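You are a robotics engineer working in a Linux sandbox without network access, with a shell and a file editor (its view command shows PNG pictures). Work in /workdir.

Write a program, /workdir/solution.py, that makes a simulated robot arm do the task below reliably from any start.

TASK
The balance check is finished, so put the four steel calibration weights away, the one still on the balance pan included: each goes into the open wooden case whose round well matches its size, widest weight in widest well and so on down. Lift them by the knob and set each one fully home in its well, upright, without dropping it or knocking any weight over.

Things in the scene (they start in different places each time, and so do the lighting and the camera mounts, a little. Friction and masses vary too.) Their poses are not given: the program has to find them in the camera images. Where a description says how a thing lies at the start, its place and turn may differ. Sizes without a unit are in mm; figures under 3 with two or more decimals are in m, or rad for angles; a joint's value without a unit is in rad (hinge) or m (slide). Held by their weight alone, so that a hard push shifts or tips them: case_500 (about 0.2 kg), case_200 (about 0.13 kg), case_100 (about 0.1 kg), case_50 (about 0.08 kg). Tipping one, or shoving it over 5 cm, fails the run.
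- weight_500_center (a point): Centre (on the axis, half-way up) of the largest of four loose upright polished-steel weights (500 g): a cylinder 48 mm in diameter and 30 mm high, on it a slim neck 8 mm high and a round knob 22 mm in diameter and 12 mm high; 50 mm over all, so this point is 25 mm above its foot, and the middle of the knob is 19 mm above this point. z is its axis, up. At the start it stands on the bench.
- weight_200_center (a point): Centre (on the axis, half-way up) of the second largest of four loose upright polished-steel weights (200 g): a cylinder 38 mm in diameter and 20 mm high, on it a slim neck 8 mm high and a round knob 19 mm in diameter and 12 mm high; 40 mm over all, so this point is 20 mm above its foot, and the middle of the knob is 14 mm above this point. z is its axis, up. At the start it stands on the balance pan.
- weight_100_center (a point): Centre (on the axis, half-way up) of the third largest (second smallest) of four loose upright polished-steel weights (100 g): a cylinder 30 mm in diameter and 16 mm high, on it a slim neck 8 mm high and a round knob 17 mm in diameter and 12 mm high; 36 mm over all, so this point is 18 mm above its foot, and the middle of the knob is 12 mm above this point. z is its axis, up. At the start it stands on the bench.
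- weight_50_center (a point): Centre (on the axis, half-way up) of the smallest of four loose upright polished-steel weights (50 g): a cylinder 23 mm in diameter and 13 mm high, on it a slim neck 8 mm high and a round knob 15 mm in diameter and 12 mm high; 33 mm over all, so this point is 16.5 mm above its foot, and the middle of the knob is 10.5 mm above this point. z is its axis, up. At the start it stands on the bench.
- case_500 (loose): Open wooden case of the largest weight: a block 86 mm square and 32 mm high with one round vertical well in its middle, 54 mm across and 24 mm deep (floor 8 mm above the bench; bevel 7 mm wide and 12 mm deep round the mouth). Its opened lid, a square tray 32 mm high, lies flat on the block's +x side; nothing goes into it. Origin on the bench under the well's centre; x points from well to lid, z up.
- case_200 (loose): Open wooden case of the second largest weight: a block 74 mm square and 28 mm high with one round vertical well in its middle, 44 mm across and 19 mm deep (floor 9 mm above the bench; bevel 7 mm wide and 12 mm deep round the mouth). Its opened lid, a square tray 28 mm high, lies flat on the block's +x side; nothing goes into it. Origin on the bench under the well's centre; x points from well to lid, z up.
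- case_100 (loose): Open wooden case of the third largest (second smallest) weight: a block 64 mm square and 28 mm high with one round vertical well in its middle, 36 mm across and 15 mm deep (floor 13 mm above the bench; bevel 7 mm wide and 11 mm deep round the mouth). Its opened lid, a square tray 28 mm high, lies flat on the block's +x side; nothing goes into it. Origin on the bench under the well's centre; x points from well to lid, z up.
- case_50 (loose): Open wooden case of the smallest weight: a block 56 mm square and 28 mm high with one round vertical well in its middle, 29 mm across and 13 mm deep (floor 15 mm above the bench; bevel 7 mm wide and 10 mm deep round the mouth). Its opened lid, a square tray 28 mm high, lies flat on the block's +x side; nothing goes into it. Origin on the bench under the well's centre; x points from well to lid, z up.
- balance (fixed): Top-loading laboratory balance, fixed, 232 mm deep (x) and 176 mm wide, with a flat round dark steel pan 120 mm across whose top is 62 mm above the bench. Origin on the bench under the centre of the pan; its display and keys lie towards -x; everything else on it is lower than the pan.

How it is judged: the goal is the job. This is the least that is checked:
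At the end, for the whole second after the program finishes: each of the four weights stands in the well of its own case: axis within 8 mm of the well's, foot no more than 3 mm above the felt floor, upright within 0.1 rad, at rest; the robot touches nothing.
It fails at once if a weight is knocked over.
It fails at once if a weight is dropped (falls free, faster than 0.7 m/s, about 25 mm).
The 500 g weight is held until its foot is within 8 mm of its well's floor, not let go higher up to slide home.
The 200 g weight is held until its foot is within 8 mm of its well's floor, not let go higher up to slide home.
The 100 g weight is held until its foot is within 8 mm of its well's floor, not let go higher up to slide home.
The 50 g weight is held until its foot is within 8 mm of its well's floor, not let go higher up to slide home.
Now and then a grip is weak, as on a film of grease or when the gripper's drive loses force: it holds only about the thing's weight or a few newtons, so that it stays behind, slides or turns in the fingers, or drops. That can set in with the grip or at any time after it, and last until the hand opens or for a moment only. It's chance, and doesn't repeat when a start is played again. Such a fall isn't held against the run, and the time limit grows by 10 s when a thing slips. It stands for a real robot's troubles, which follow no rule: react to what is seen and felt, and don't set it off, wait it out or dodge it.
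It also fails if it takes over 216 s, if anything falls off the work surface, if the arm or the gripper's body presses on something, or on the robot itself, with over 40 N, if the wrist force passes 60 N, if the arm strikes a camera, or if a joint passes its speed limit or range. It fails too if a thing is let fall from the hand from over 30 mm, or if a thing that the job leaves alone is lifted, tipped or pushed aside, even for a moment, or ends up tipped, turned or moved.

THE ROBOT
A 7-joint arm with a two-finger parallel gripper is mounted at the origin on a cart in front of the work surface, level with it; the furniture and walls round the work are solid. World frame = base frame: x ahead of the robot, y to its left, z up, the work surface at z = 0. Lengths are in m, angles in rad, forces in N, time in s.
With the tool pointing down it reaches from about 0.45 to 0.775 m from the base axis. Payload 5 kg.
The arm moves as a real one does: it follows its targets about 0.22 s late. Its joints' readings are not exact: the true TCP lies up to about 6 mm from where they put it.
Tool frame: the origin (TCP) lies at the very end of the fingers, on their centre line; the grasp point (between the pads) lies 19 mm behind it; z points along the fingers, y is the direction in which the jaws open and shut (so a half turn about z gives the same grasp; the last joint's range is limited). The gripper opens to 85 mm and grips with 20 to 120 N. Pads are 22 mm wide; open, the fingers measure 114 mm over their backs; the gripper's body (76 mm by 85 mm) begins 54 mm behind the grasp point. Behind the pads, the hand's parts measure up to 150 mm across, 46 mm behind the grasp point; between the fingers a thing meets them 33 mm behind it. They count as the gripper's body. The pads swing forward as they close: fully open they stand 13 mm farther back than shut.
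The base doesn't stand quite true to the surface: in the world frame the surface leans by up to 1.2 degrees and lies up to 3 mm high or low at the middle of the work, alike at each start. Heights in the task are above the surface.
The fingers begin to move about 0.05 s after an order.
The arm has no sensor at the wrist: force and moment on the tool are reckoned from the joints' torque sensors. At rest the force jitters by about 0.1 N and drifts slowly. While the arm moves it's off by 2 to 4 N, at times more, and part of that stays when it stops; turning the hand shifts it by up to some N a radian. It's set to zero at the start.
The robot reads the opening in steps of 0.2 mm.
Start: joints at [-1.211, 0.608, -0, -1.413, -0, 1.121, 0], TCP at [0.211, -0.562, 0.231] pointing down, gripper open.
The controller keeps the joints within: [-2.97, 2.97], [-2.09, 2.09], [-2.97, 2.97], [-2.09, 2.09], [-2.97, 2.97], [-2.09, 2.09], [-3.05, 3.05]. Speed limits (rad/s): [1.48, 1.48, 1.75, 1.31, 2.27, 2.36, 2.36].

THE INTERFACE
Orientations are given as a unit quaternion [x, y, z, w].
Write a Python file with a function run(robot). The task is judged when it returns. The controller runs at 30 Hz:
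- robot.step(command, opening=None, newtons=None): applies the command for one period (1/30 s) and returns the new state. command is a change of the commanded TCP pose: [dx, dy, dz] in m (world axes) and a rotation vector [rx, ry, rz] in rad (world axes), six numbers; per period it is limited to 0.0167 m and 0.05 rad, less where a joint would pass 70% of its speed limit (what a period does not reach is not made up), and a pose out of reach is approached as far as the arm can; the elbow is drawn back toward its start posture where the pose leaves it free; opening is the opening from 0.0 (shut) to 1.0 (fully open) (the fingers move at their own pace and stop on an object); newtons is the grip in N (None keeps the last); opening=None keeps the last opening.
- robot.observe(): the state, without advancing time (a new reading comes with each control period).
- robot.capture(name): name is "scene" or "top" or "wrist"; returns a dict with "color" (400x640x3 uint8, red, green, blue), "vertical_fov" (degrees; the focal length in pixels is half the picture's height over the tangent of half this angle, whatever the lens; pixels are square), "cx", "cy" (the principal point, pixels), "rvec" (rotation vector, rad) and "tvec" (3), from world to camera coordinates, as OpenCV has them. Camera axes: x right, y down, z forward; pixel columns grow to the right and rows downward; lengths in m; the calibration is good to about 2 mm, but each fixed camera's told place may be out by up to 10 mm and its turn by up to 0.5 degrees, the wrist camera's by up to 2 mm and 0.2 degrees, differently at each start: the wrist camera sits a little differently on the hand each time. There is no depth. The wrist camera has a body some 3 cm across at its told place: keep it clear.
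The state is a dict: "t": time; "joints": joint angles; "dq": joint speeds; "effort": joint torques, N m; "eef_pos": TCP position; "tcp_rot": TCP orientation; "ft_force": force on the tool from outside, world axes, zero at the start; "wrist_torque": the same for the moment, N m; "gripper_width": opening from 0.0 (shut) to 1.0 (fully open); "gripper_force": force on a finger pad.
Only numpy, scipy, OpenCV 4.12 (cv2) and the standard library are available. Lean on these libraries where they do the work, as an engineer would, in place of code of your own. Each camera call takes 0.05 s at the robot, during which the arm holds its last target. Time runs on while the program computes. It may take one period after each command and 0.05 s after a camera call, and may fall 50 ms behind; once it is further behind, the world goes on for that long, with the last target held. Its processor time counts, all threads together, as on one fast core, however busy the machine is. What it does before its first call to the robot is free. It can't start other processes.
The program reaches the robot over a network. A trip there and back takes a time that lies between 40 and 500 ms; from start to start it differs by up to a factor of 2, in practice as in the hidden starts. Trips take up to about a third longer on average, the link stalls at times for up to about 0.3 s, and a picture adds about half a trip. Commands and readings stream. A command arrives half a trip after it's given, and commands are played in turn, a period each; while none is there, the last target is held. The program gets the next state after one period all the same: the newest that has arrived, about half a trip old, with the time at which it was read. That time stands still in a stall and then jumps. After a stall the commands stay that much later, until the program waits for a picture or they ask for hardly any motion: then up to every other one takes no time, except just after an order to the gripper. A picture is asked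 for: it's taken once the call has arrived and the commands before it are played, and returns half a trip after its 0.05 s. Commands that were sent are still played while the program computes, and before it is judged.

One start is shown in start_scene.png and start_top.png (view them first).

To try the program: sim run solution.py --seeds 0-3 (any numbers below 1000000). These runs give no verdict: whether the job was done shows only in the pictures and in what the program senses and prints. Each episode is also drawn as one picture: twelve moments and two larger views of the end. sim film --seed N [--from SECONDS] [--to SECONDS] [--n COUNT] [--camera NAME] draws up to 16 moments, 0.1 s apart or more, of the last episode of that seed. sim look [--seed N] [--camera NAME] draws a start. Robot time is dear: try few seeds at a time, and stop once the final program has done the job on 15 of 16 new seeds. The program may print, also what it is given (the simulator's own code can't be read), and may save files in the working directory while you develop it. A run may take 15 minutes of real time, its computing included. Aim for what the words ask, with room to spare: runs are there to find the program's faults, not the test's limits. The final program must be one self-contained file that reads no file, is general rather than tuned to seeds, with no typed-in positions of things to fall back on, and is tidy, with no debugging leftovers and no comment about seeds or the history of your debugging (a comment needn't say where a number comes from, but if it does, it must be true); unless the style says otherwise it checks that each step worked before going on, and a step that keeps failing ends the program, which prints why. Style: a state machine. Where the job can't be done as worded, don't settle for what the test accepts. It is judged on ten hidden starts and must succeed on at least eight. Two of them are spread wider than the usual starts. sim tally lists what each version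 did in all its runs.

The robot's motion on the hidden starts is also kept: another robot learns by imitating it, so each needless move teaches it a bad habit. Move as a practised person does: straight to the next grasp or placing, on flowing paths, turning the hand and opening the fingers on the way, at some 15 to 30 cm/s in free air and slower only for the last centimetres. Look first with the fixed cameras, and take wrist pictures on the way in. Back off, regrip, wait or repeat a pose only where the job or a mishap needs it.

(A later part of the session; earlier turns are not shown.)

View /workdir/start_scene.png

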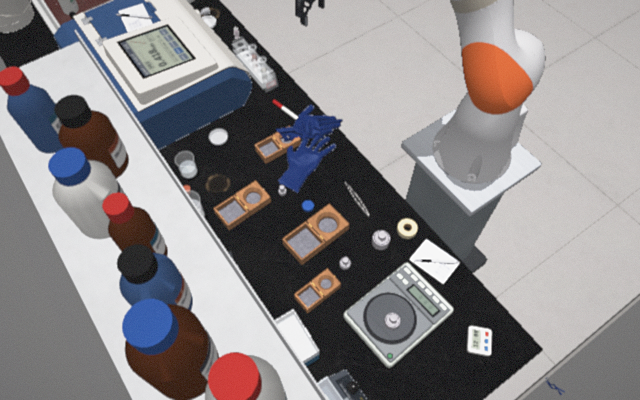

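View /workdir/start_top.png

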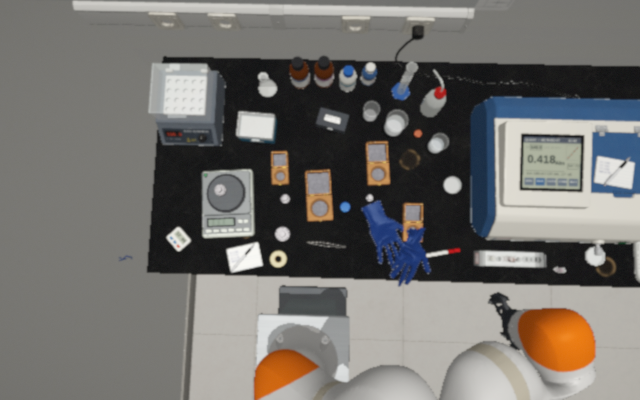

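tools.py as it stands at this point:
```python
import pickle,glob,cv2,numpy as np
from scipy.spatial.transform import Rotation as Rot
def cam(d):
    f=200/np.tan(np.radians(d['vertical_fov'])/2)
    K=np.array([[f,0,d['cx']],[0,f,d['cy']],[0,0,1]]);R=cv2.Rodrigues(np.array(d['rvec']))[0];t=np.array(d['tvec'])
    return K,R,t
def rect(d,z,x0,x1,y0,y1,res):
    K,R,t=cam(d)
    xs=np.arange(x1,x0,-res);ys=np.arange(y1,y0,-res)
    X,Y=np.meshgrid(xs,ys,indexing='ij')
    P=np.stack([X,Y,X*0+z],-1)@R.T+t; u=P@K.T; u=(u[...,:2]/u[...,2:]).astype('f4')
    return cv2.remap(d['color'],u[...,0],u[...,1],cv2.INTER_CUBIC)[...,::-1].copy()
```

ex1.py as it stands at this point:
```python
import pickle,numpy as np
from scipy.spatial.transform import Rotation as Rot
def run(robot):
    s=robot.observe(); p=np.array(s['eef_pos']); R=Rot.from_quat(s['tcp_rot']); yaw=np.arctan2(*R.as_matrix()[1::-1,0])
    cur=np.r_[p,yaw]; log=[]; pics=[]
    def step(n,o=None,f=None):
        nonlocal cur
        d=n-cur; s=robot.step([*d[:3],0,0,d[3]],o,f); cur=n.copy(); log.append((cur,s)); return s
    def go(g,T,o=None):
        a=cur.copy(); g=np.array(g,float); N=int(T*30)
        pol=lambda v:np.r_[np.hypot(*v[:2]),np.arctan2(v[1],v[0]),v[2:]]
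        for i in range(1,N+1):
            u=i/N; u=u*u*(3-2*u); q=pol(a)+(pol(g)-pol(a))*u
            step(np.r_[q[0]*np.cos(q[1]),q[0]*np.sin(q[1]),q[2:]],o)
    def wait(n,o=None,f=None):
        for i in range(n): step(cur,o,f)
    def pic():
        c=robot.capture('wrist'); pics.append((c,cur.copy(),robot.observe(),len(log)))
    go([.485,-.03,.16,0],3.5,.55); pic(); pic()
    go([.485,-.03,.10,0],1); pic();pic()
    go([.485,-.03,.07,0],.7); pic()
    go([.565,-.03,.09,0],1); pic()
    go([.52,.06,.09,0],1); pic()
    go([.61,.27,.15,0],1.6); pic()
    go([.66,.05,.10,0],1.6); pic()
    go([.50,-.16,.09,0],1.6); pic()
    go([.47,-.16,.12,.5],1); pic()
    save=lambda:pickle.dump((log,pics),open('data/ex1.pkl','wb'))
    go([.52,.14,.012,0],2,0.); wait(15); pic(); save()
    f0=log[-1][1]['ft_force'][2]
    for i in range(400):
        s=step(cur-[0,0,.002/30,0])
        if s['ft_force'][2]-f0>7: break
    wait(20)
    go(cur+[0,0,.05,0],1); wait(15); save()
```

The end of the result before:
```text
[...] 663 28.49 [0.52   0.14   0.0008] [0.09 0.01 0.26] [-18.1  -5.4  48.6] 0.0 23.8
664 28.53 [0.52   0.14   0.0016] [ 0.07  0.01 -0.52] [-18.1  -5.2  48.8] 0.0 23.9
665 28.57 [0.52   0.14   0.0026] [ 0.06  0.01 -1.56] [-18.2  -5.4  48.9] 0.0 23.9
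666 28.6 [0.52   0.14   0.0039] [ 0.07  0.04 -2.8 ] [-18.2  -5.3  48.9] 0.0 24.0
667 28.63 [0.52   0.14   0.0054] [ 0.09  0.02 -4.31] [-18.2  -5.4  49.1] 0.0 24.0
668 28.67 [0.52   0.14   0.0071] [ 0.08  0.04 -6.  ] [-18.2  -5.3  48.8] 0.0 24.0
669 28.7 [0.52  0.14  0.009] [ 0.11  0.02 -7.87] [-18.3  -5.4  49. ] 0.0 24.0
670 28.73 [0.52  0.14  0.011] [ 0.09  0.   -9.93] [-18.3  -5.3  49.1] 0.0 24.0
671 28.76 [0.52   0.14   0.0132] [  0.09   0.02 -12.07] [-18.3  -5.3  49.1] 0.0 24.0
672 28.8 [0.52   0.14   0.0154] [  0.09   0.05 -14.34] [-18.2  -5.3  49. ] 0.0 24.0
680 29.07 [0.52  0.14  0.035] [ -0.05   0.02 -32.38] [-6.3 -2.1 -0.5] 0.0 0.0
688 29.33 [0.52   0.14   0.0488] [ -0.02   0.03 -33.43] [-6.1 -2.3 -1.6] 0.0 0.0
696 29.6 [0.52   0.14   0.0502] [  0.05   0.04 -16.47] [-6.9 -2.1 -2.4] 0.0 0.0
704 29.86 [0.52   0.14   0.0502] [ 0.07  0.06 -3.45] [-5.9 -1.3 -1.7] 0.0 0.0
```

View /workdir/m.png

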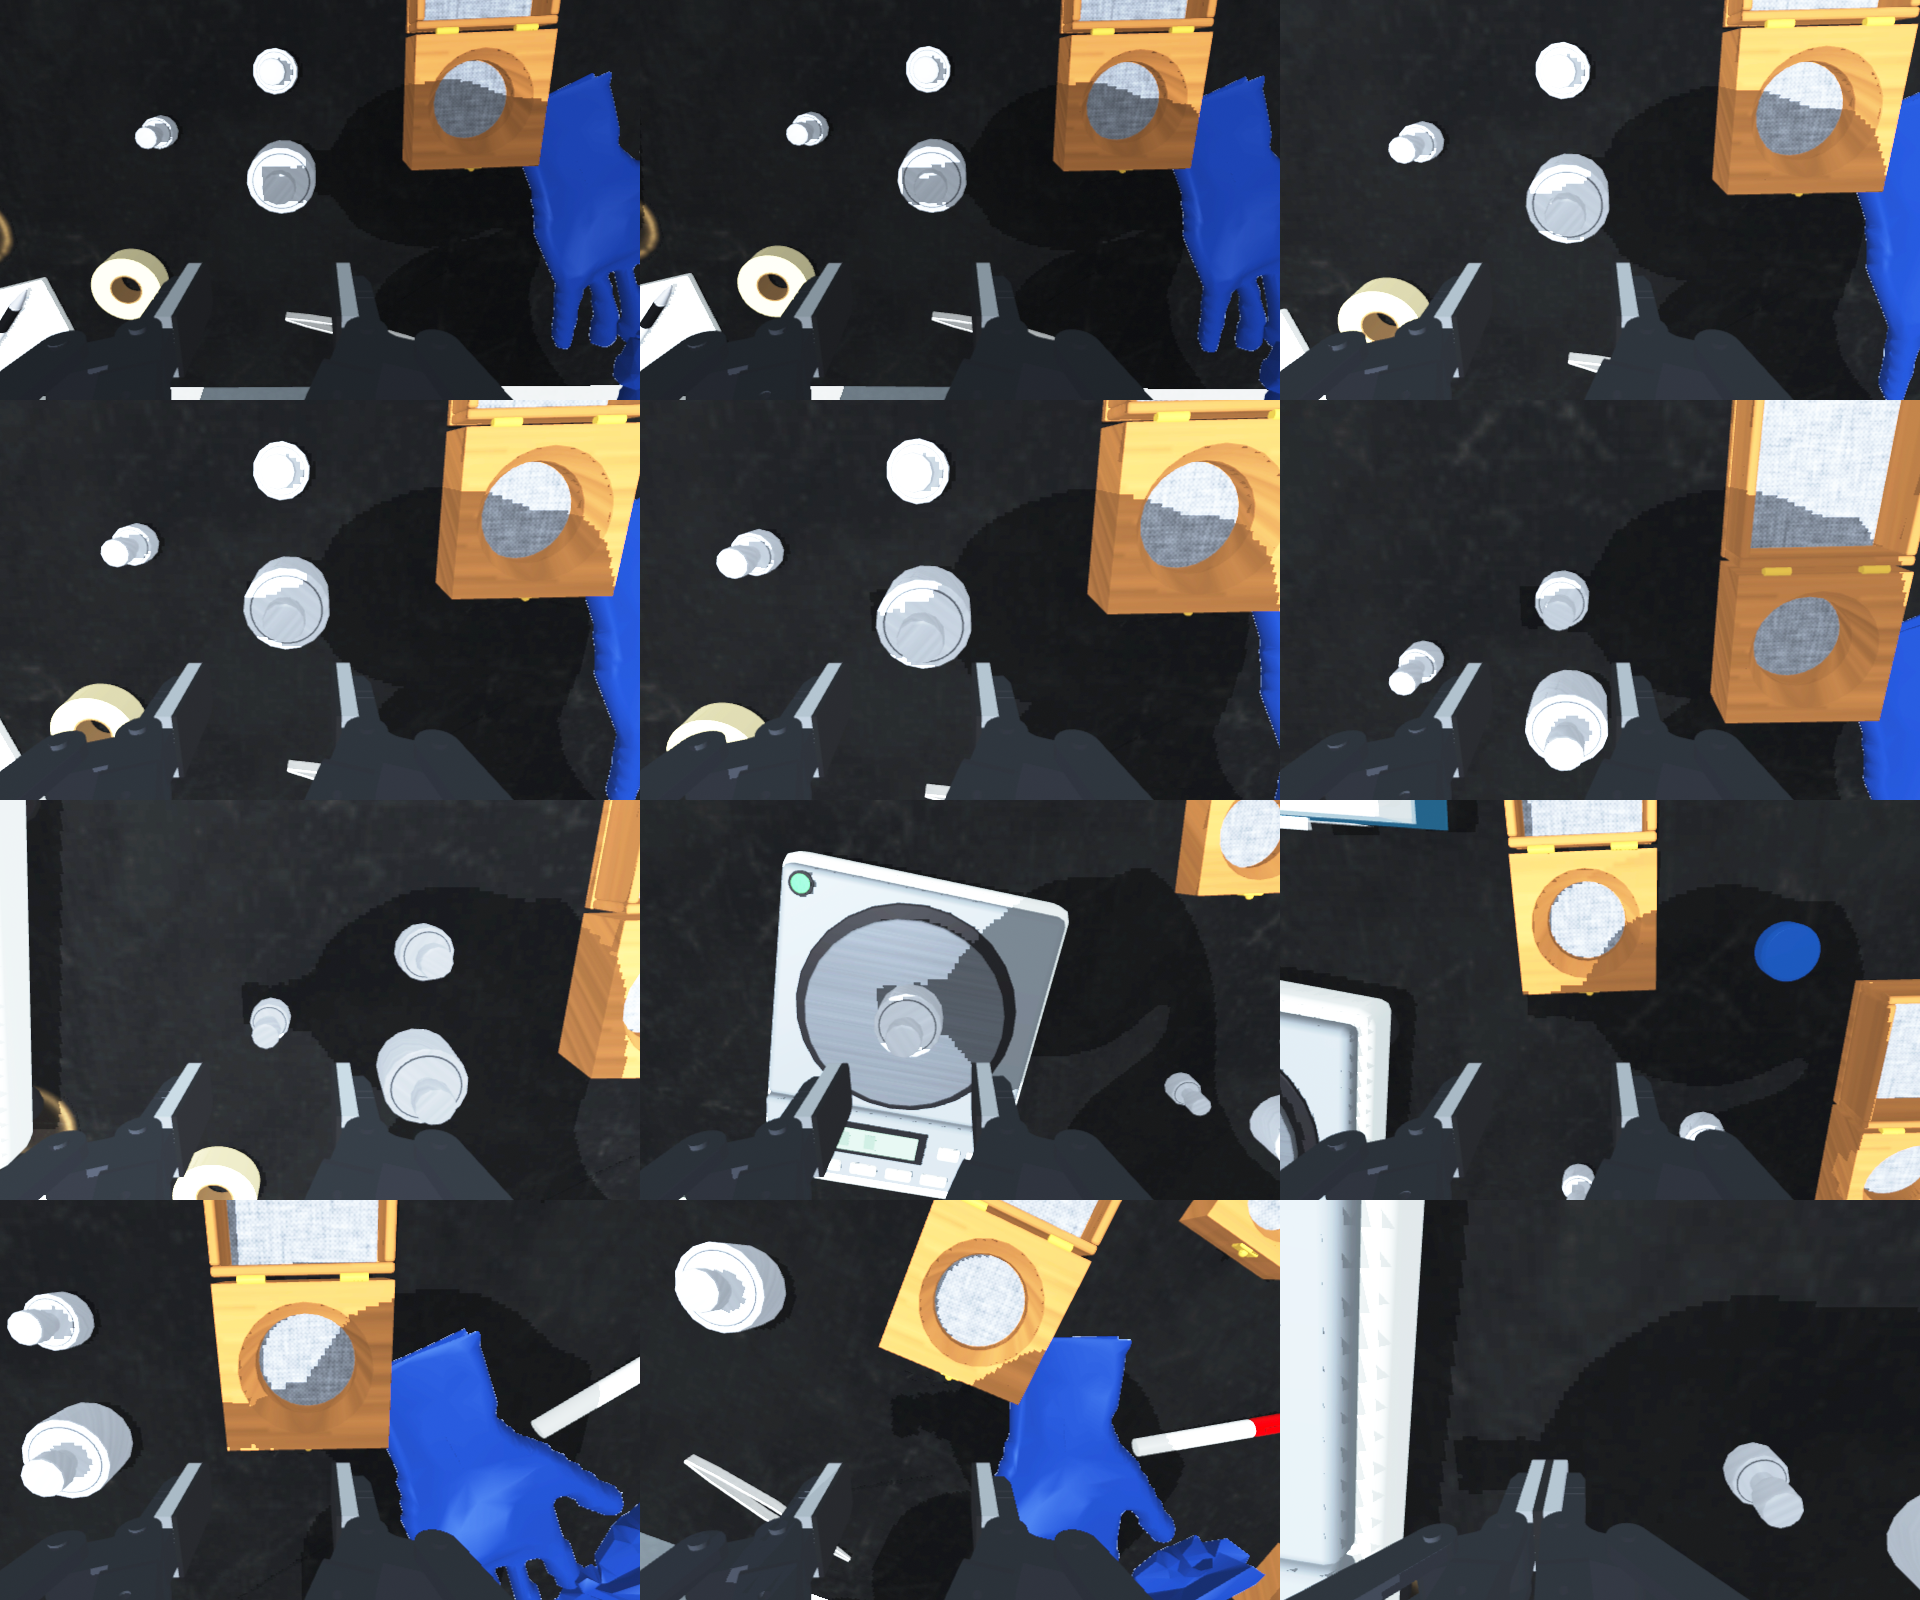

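```bash
cd /workdir; python3 - <<'E'
from tools import *
log,pics=pickle.load(open('data/ex1.pkl','rb'))
im=[p[0]['color'][...,::-1] for p in pics]
def z(i,x,y,w=160,s=4): return cv2.resize(im[i][max(y-w//2,0):max(y-w//2,0)+w,max(x-w//2,0):max(x-w//2,0)+w],None,fx=s,fy=s,interpolation=cv2.INTER_NEAREST)
cv2.imwrite('m.png',np.vstack([np.hstack([z(4,285,215),z(9,80,250),z(7,268,220)]),np.hstack([z(11,485,285),z(9,300,160,320,2),z(8,305,120,213,3)[:639,:639].repeat([2]+[1]*638,0).repeat([2]+[1]*638,1)]),np.hstack([z(5,480,180,320,2),z(7,268,200,320,2),z(11,270,290)])]))
E
```

View /workdir/m.png

View /workdir/pics/film_6_0.png

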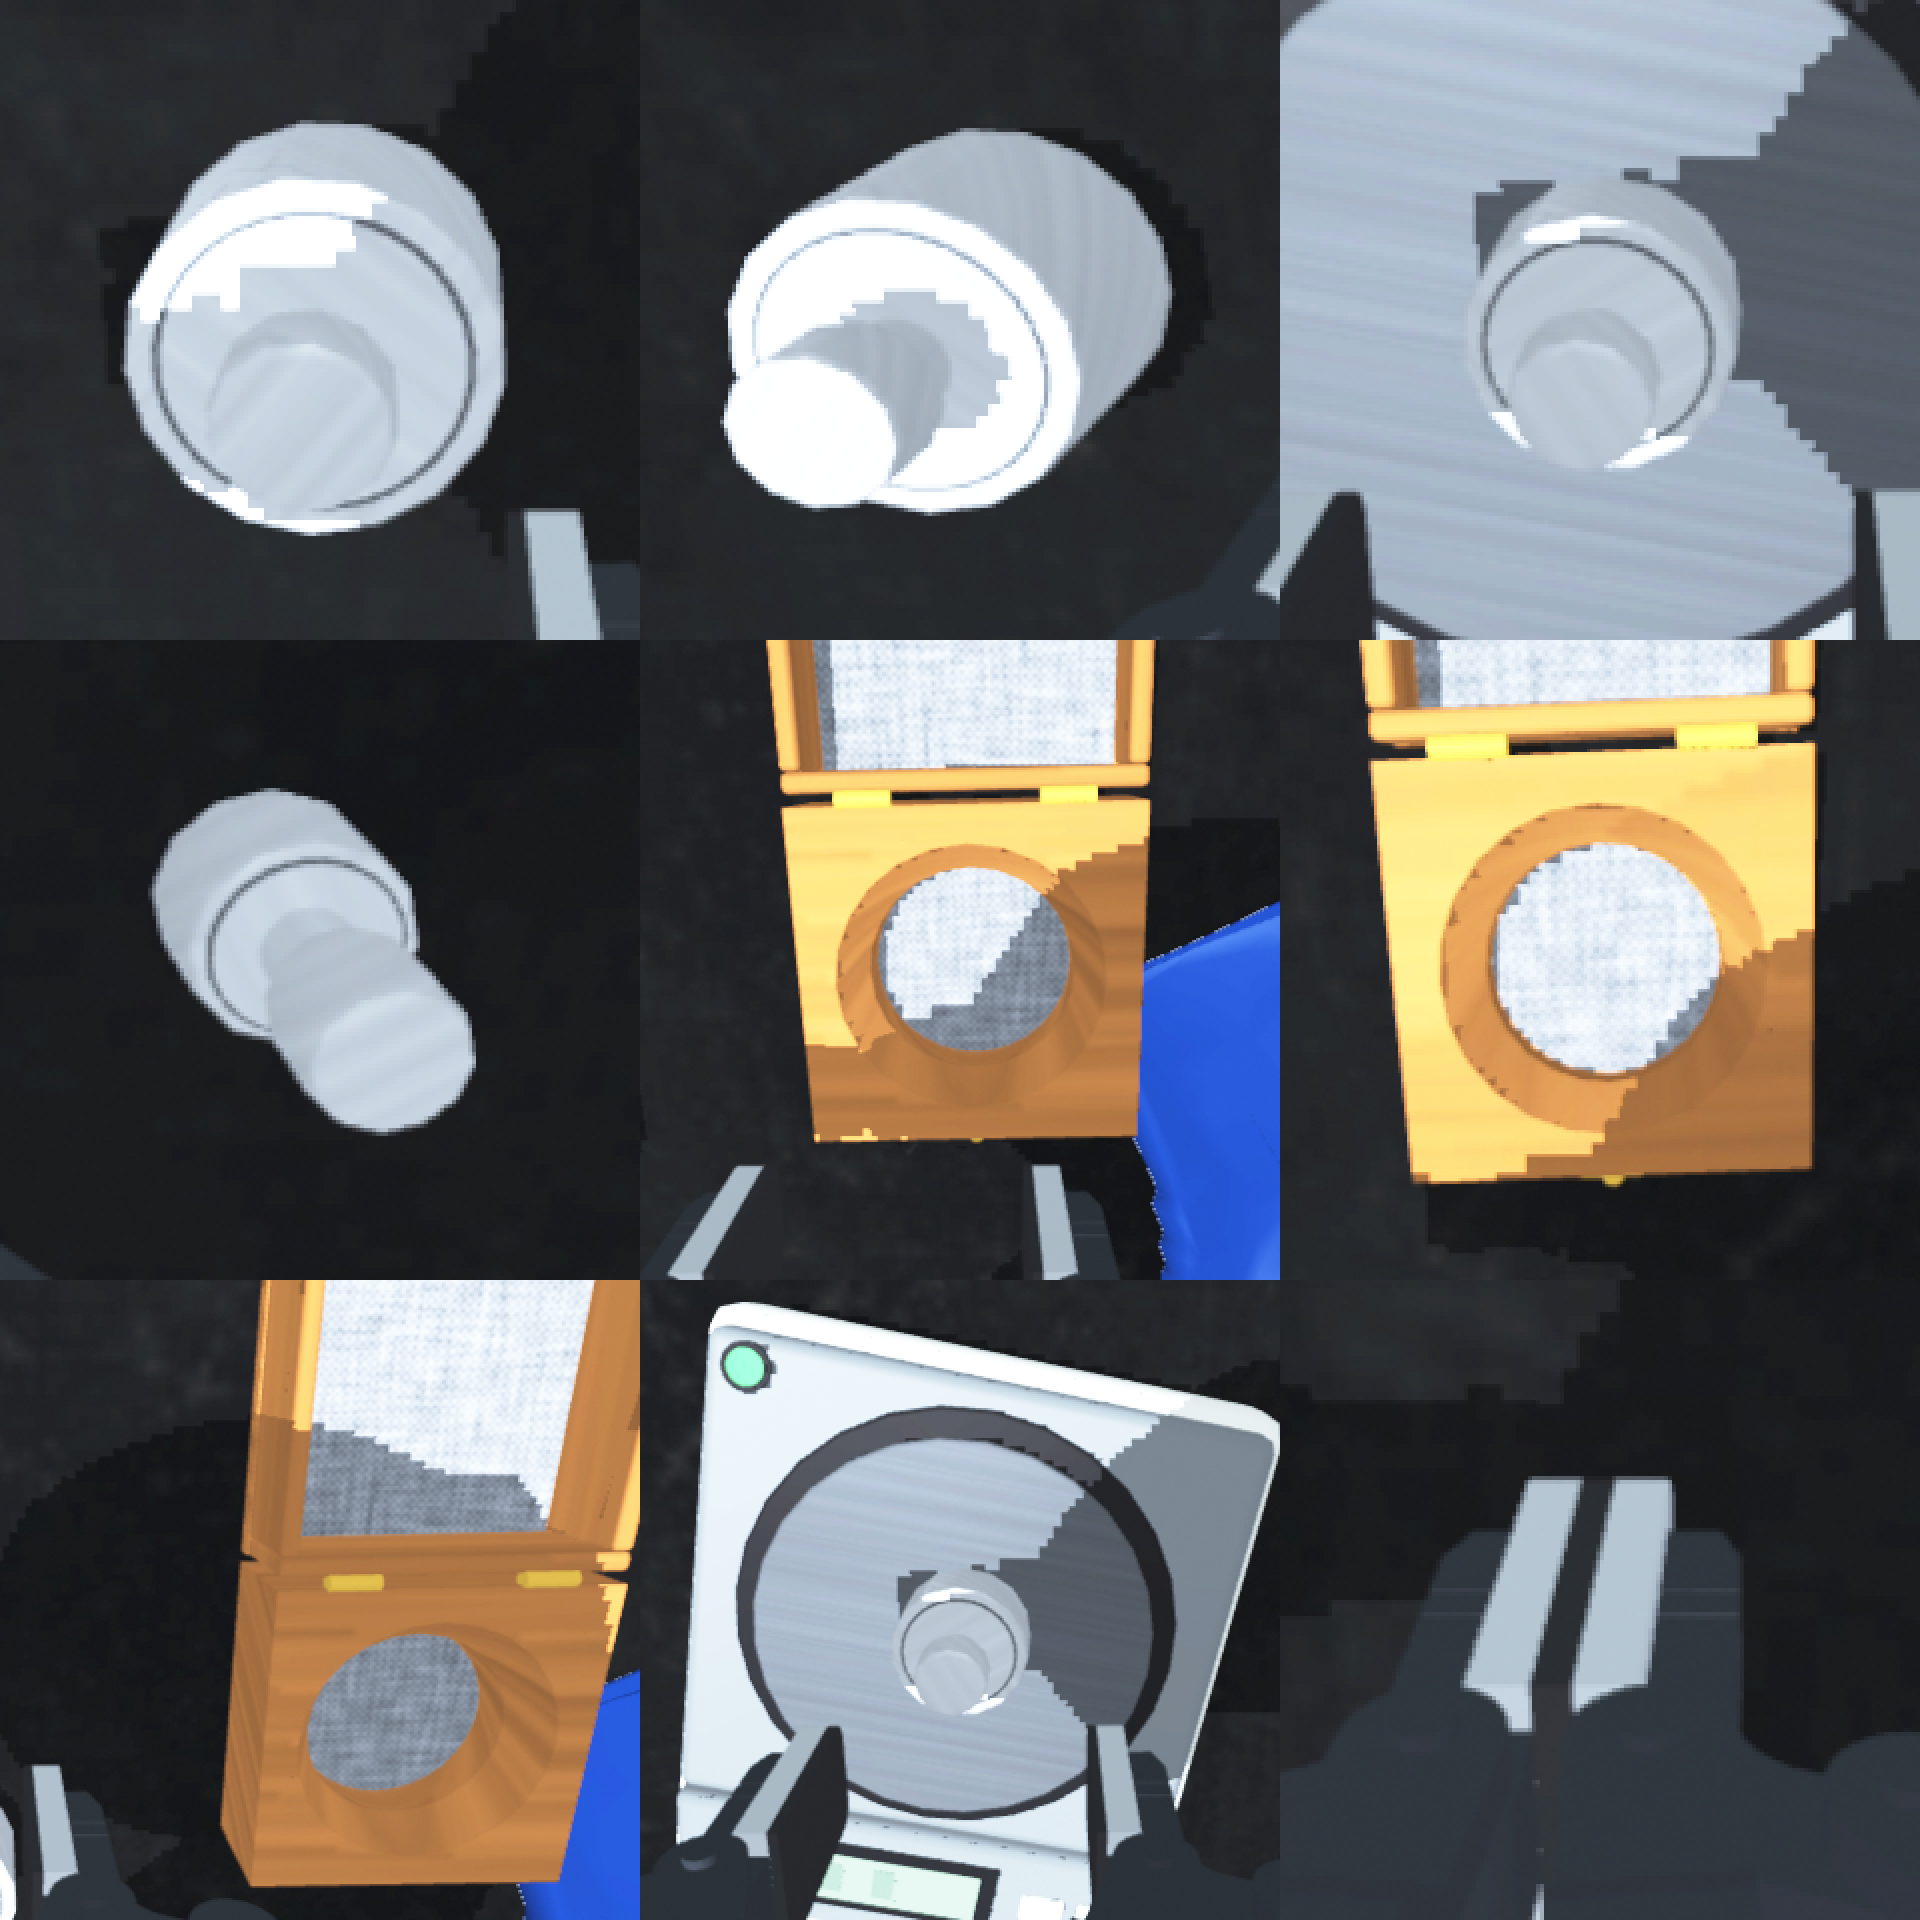

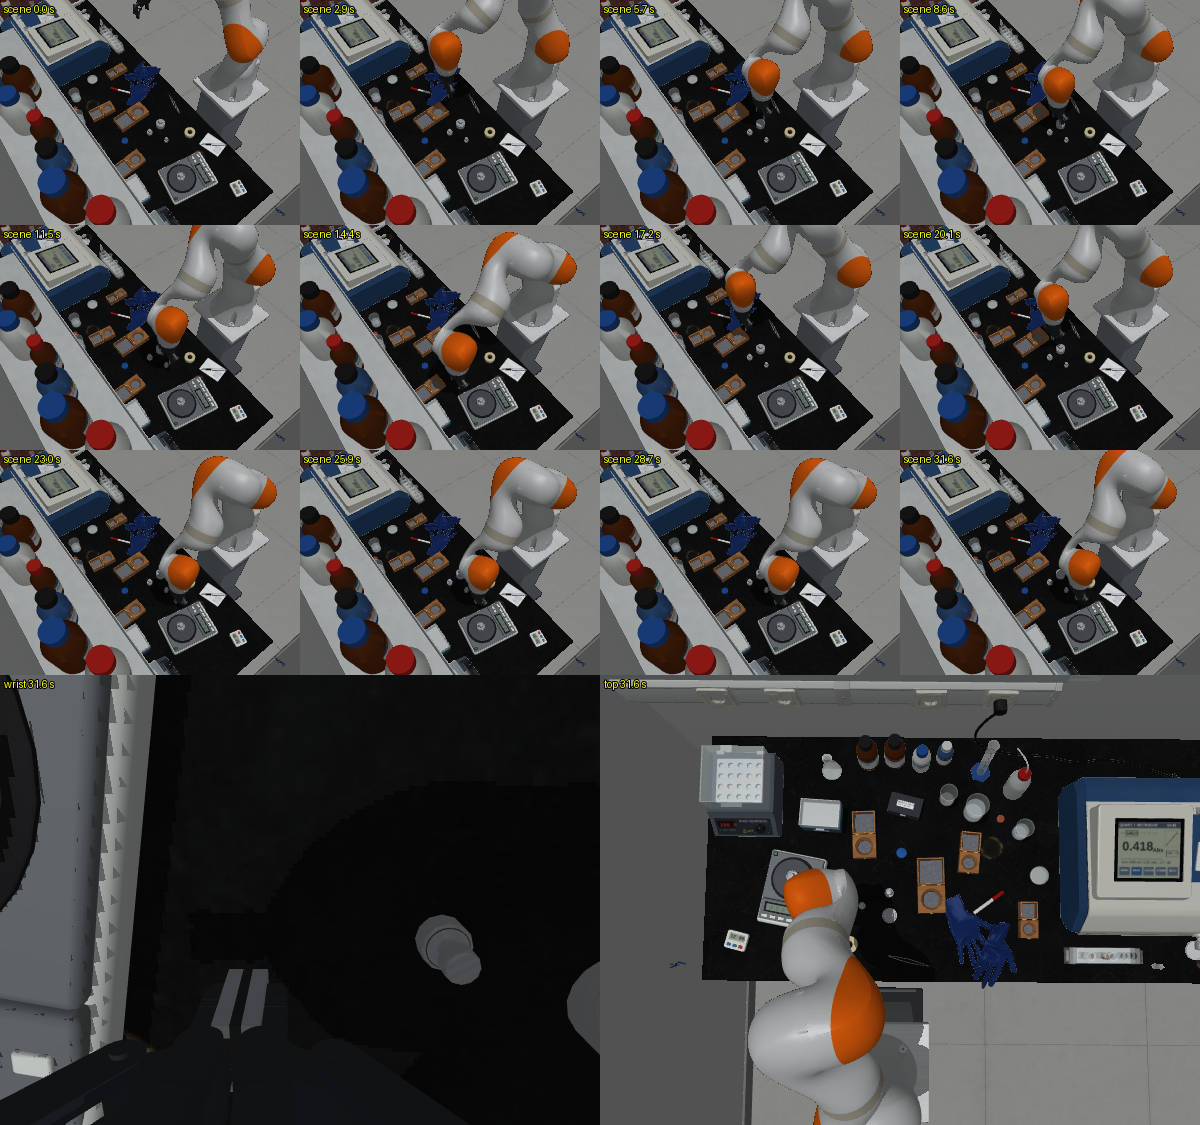

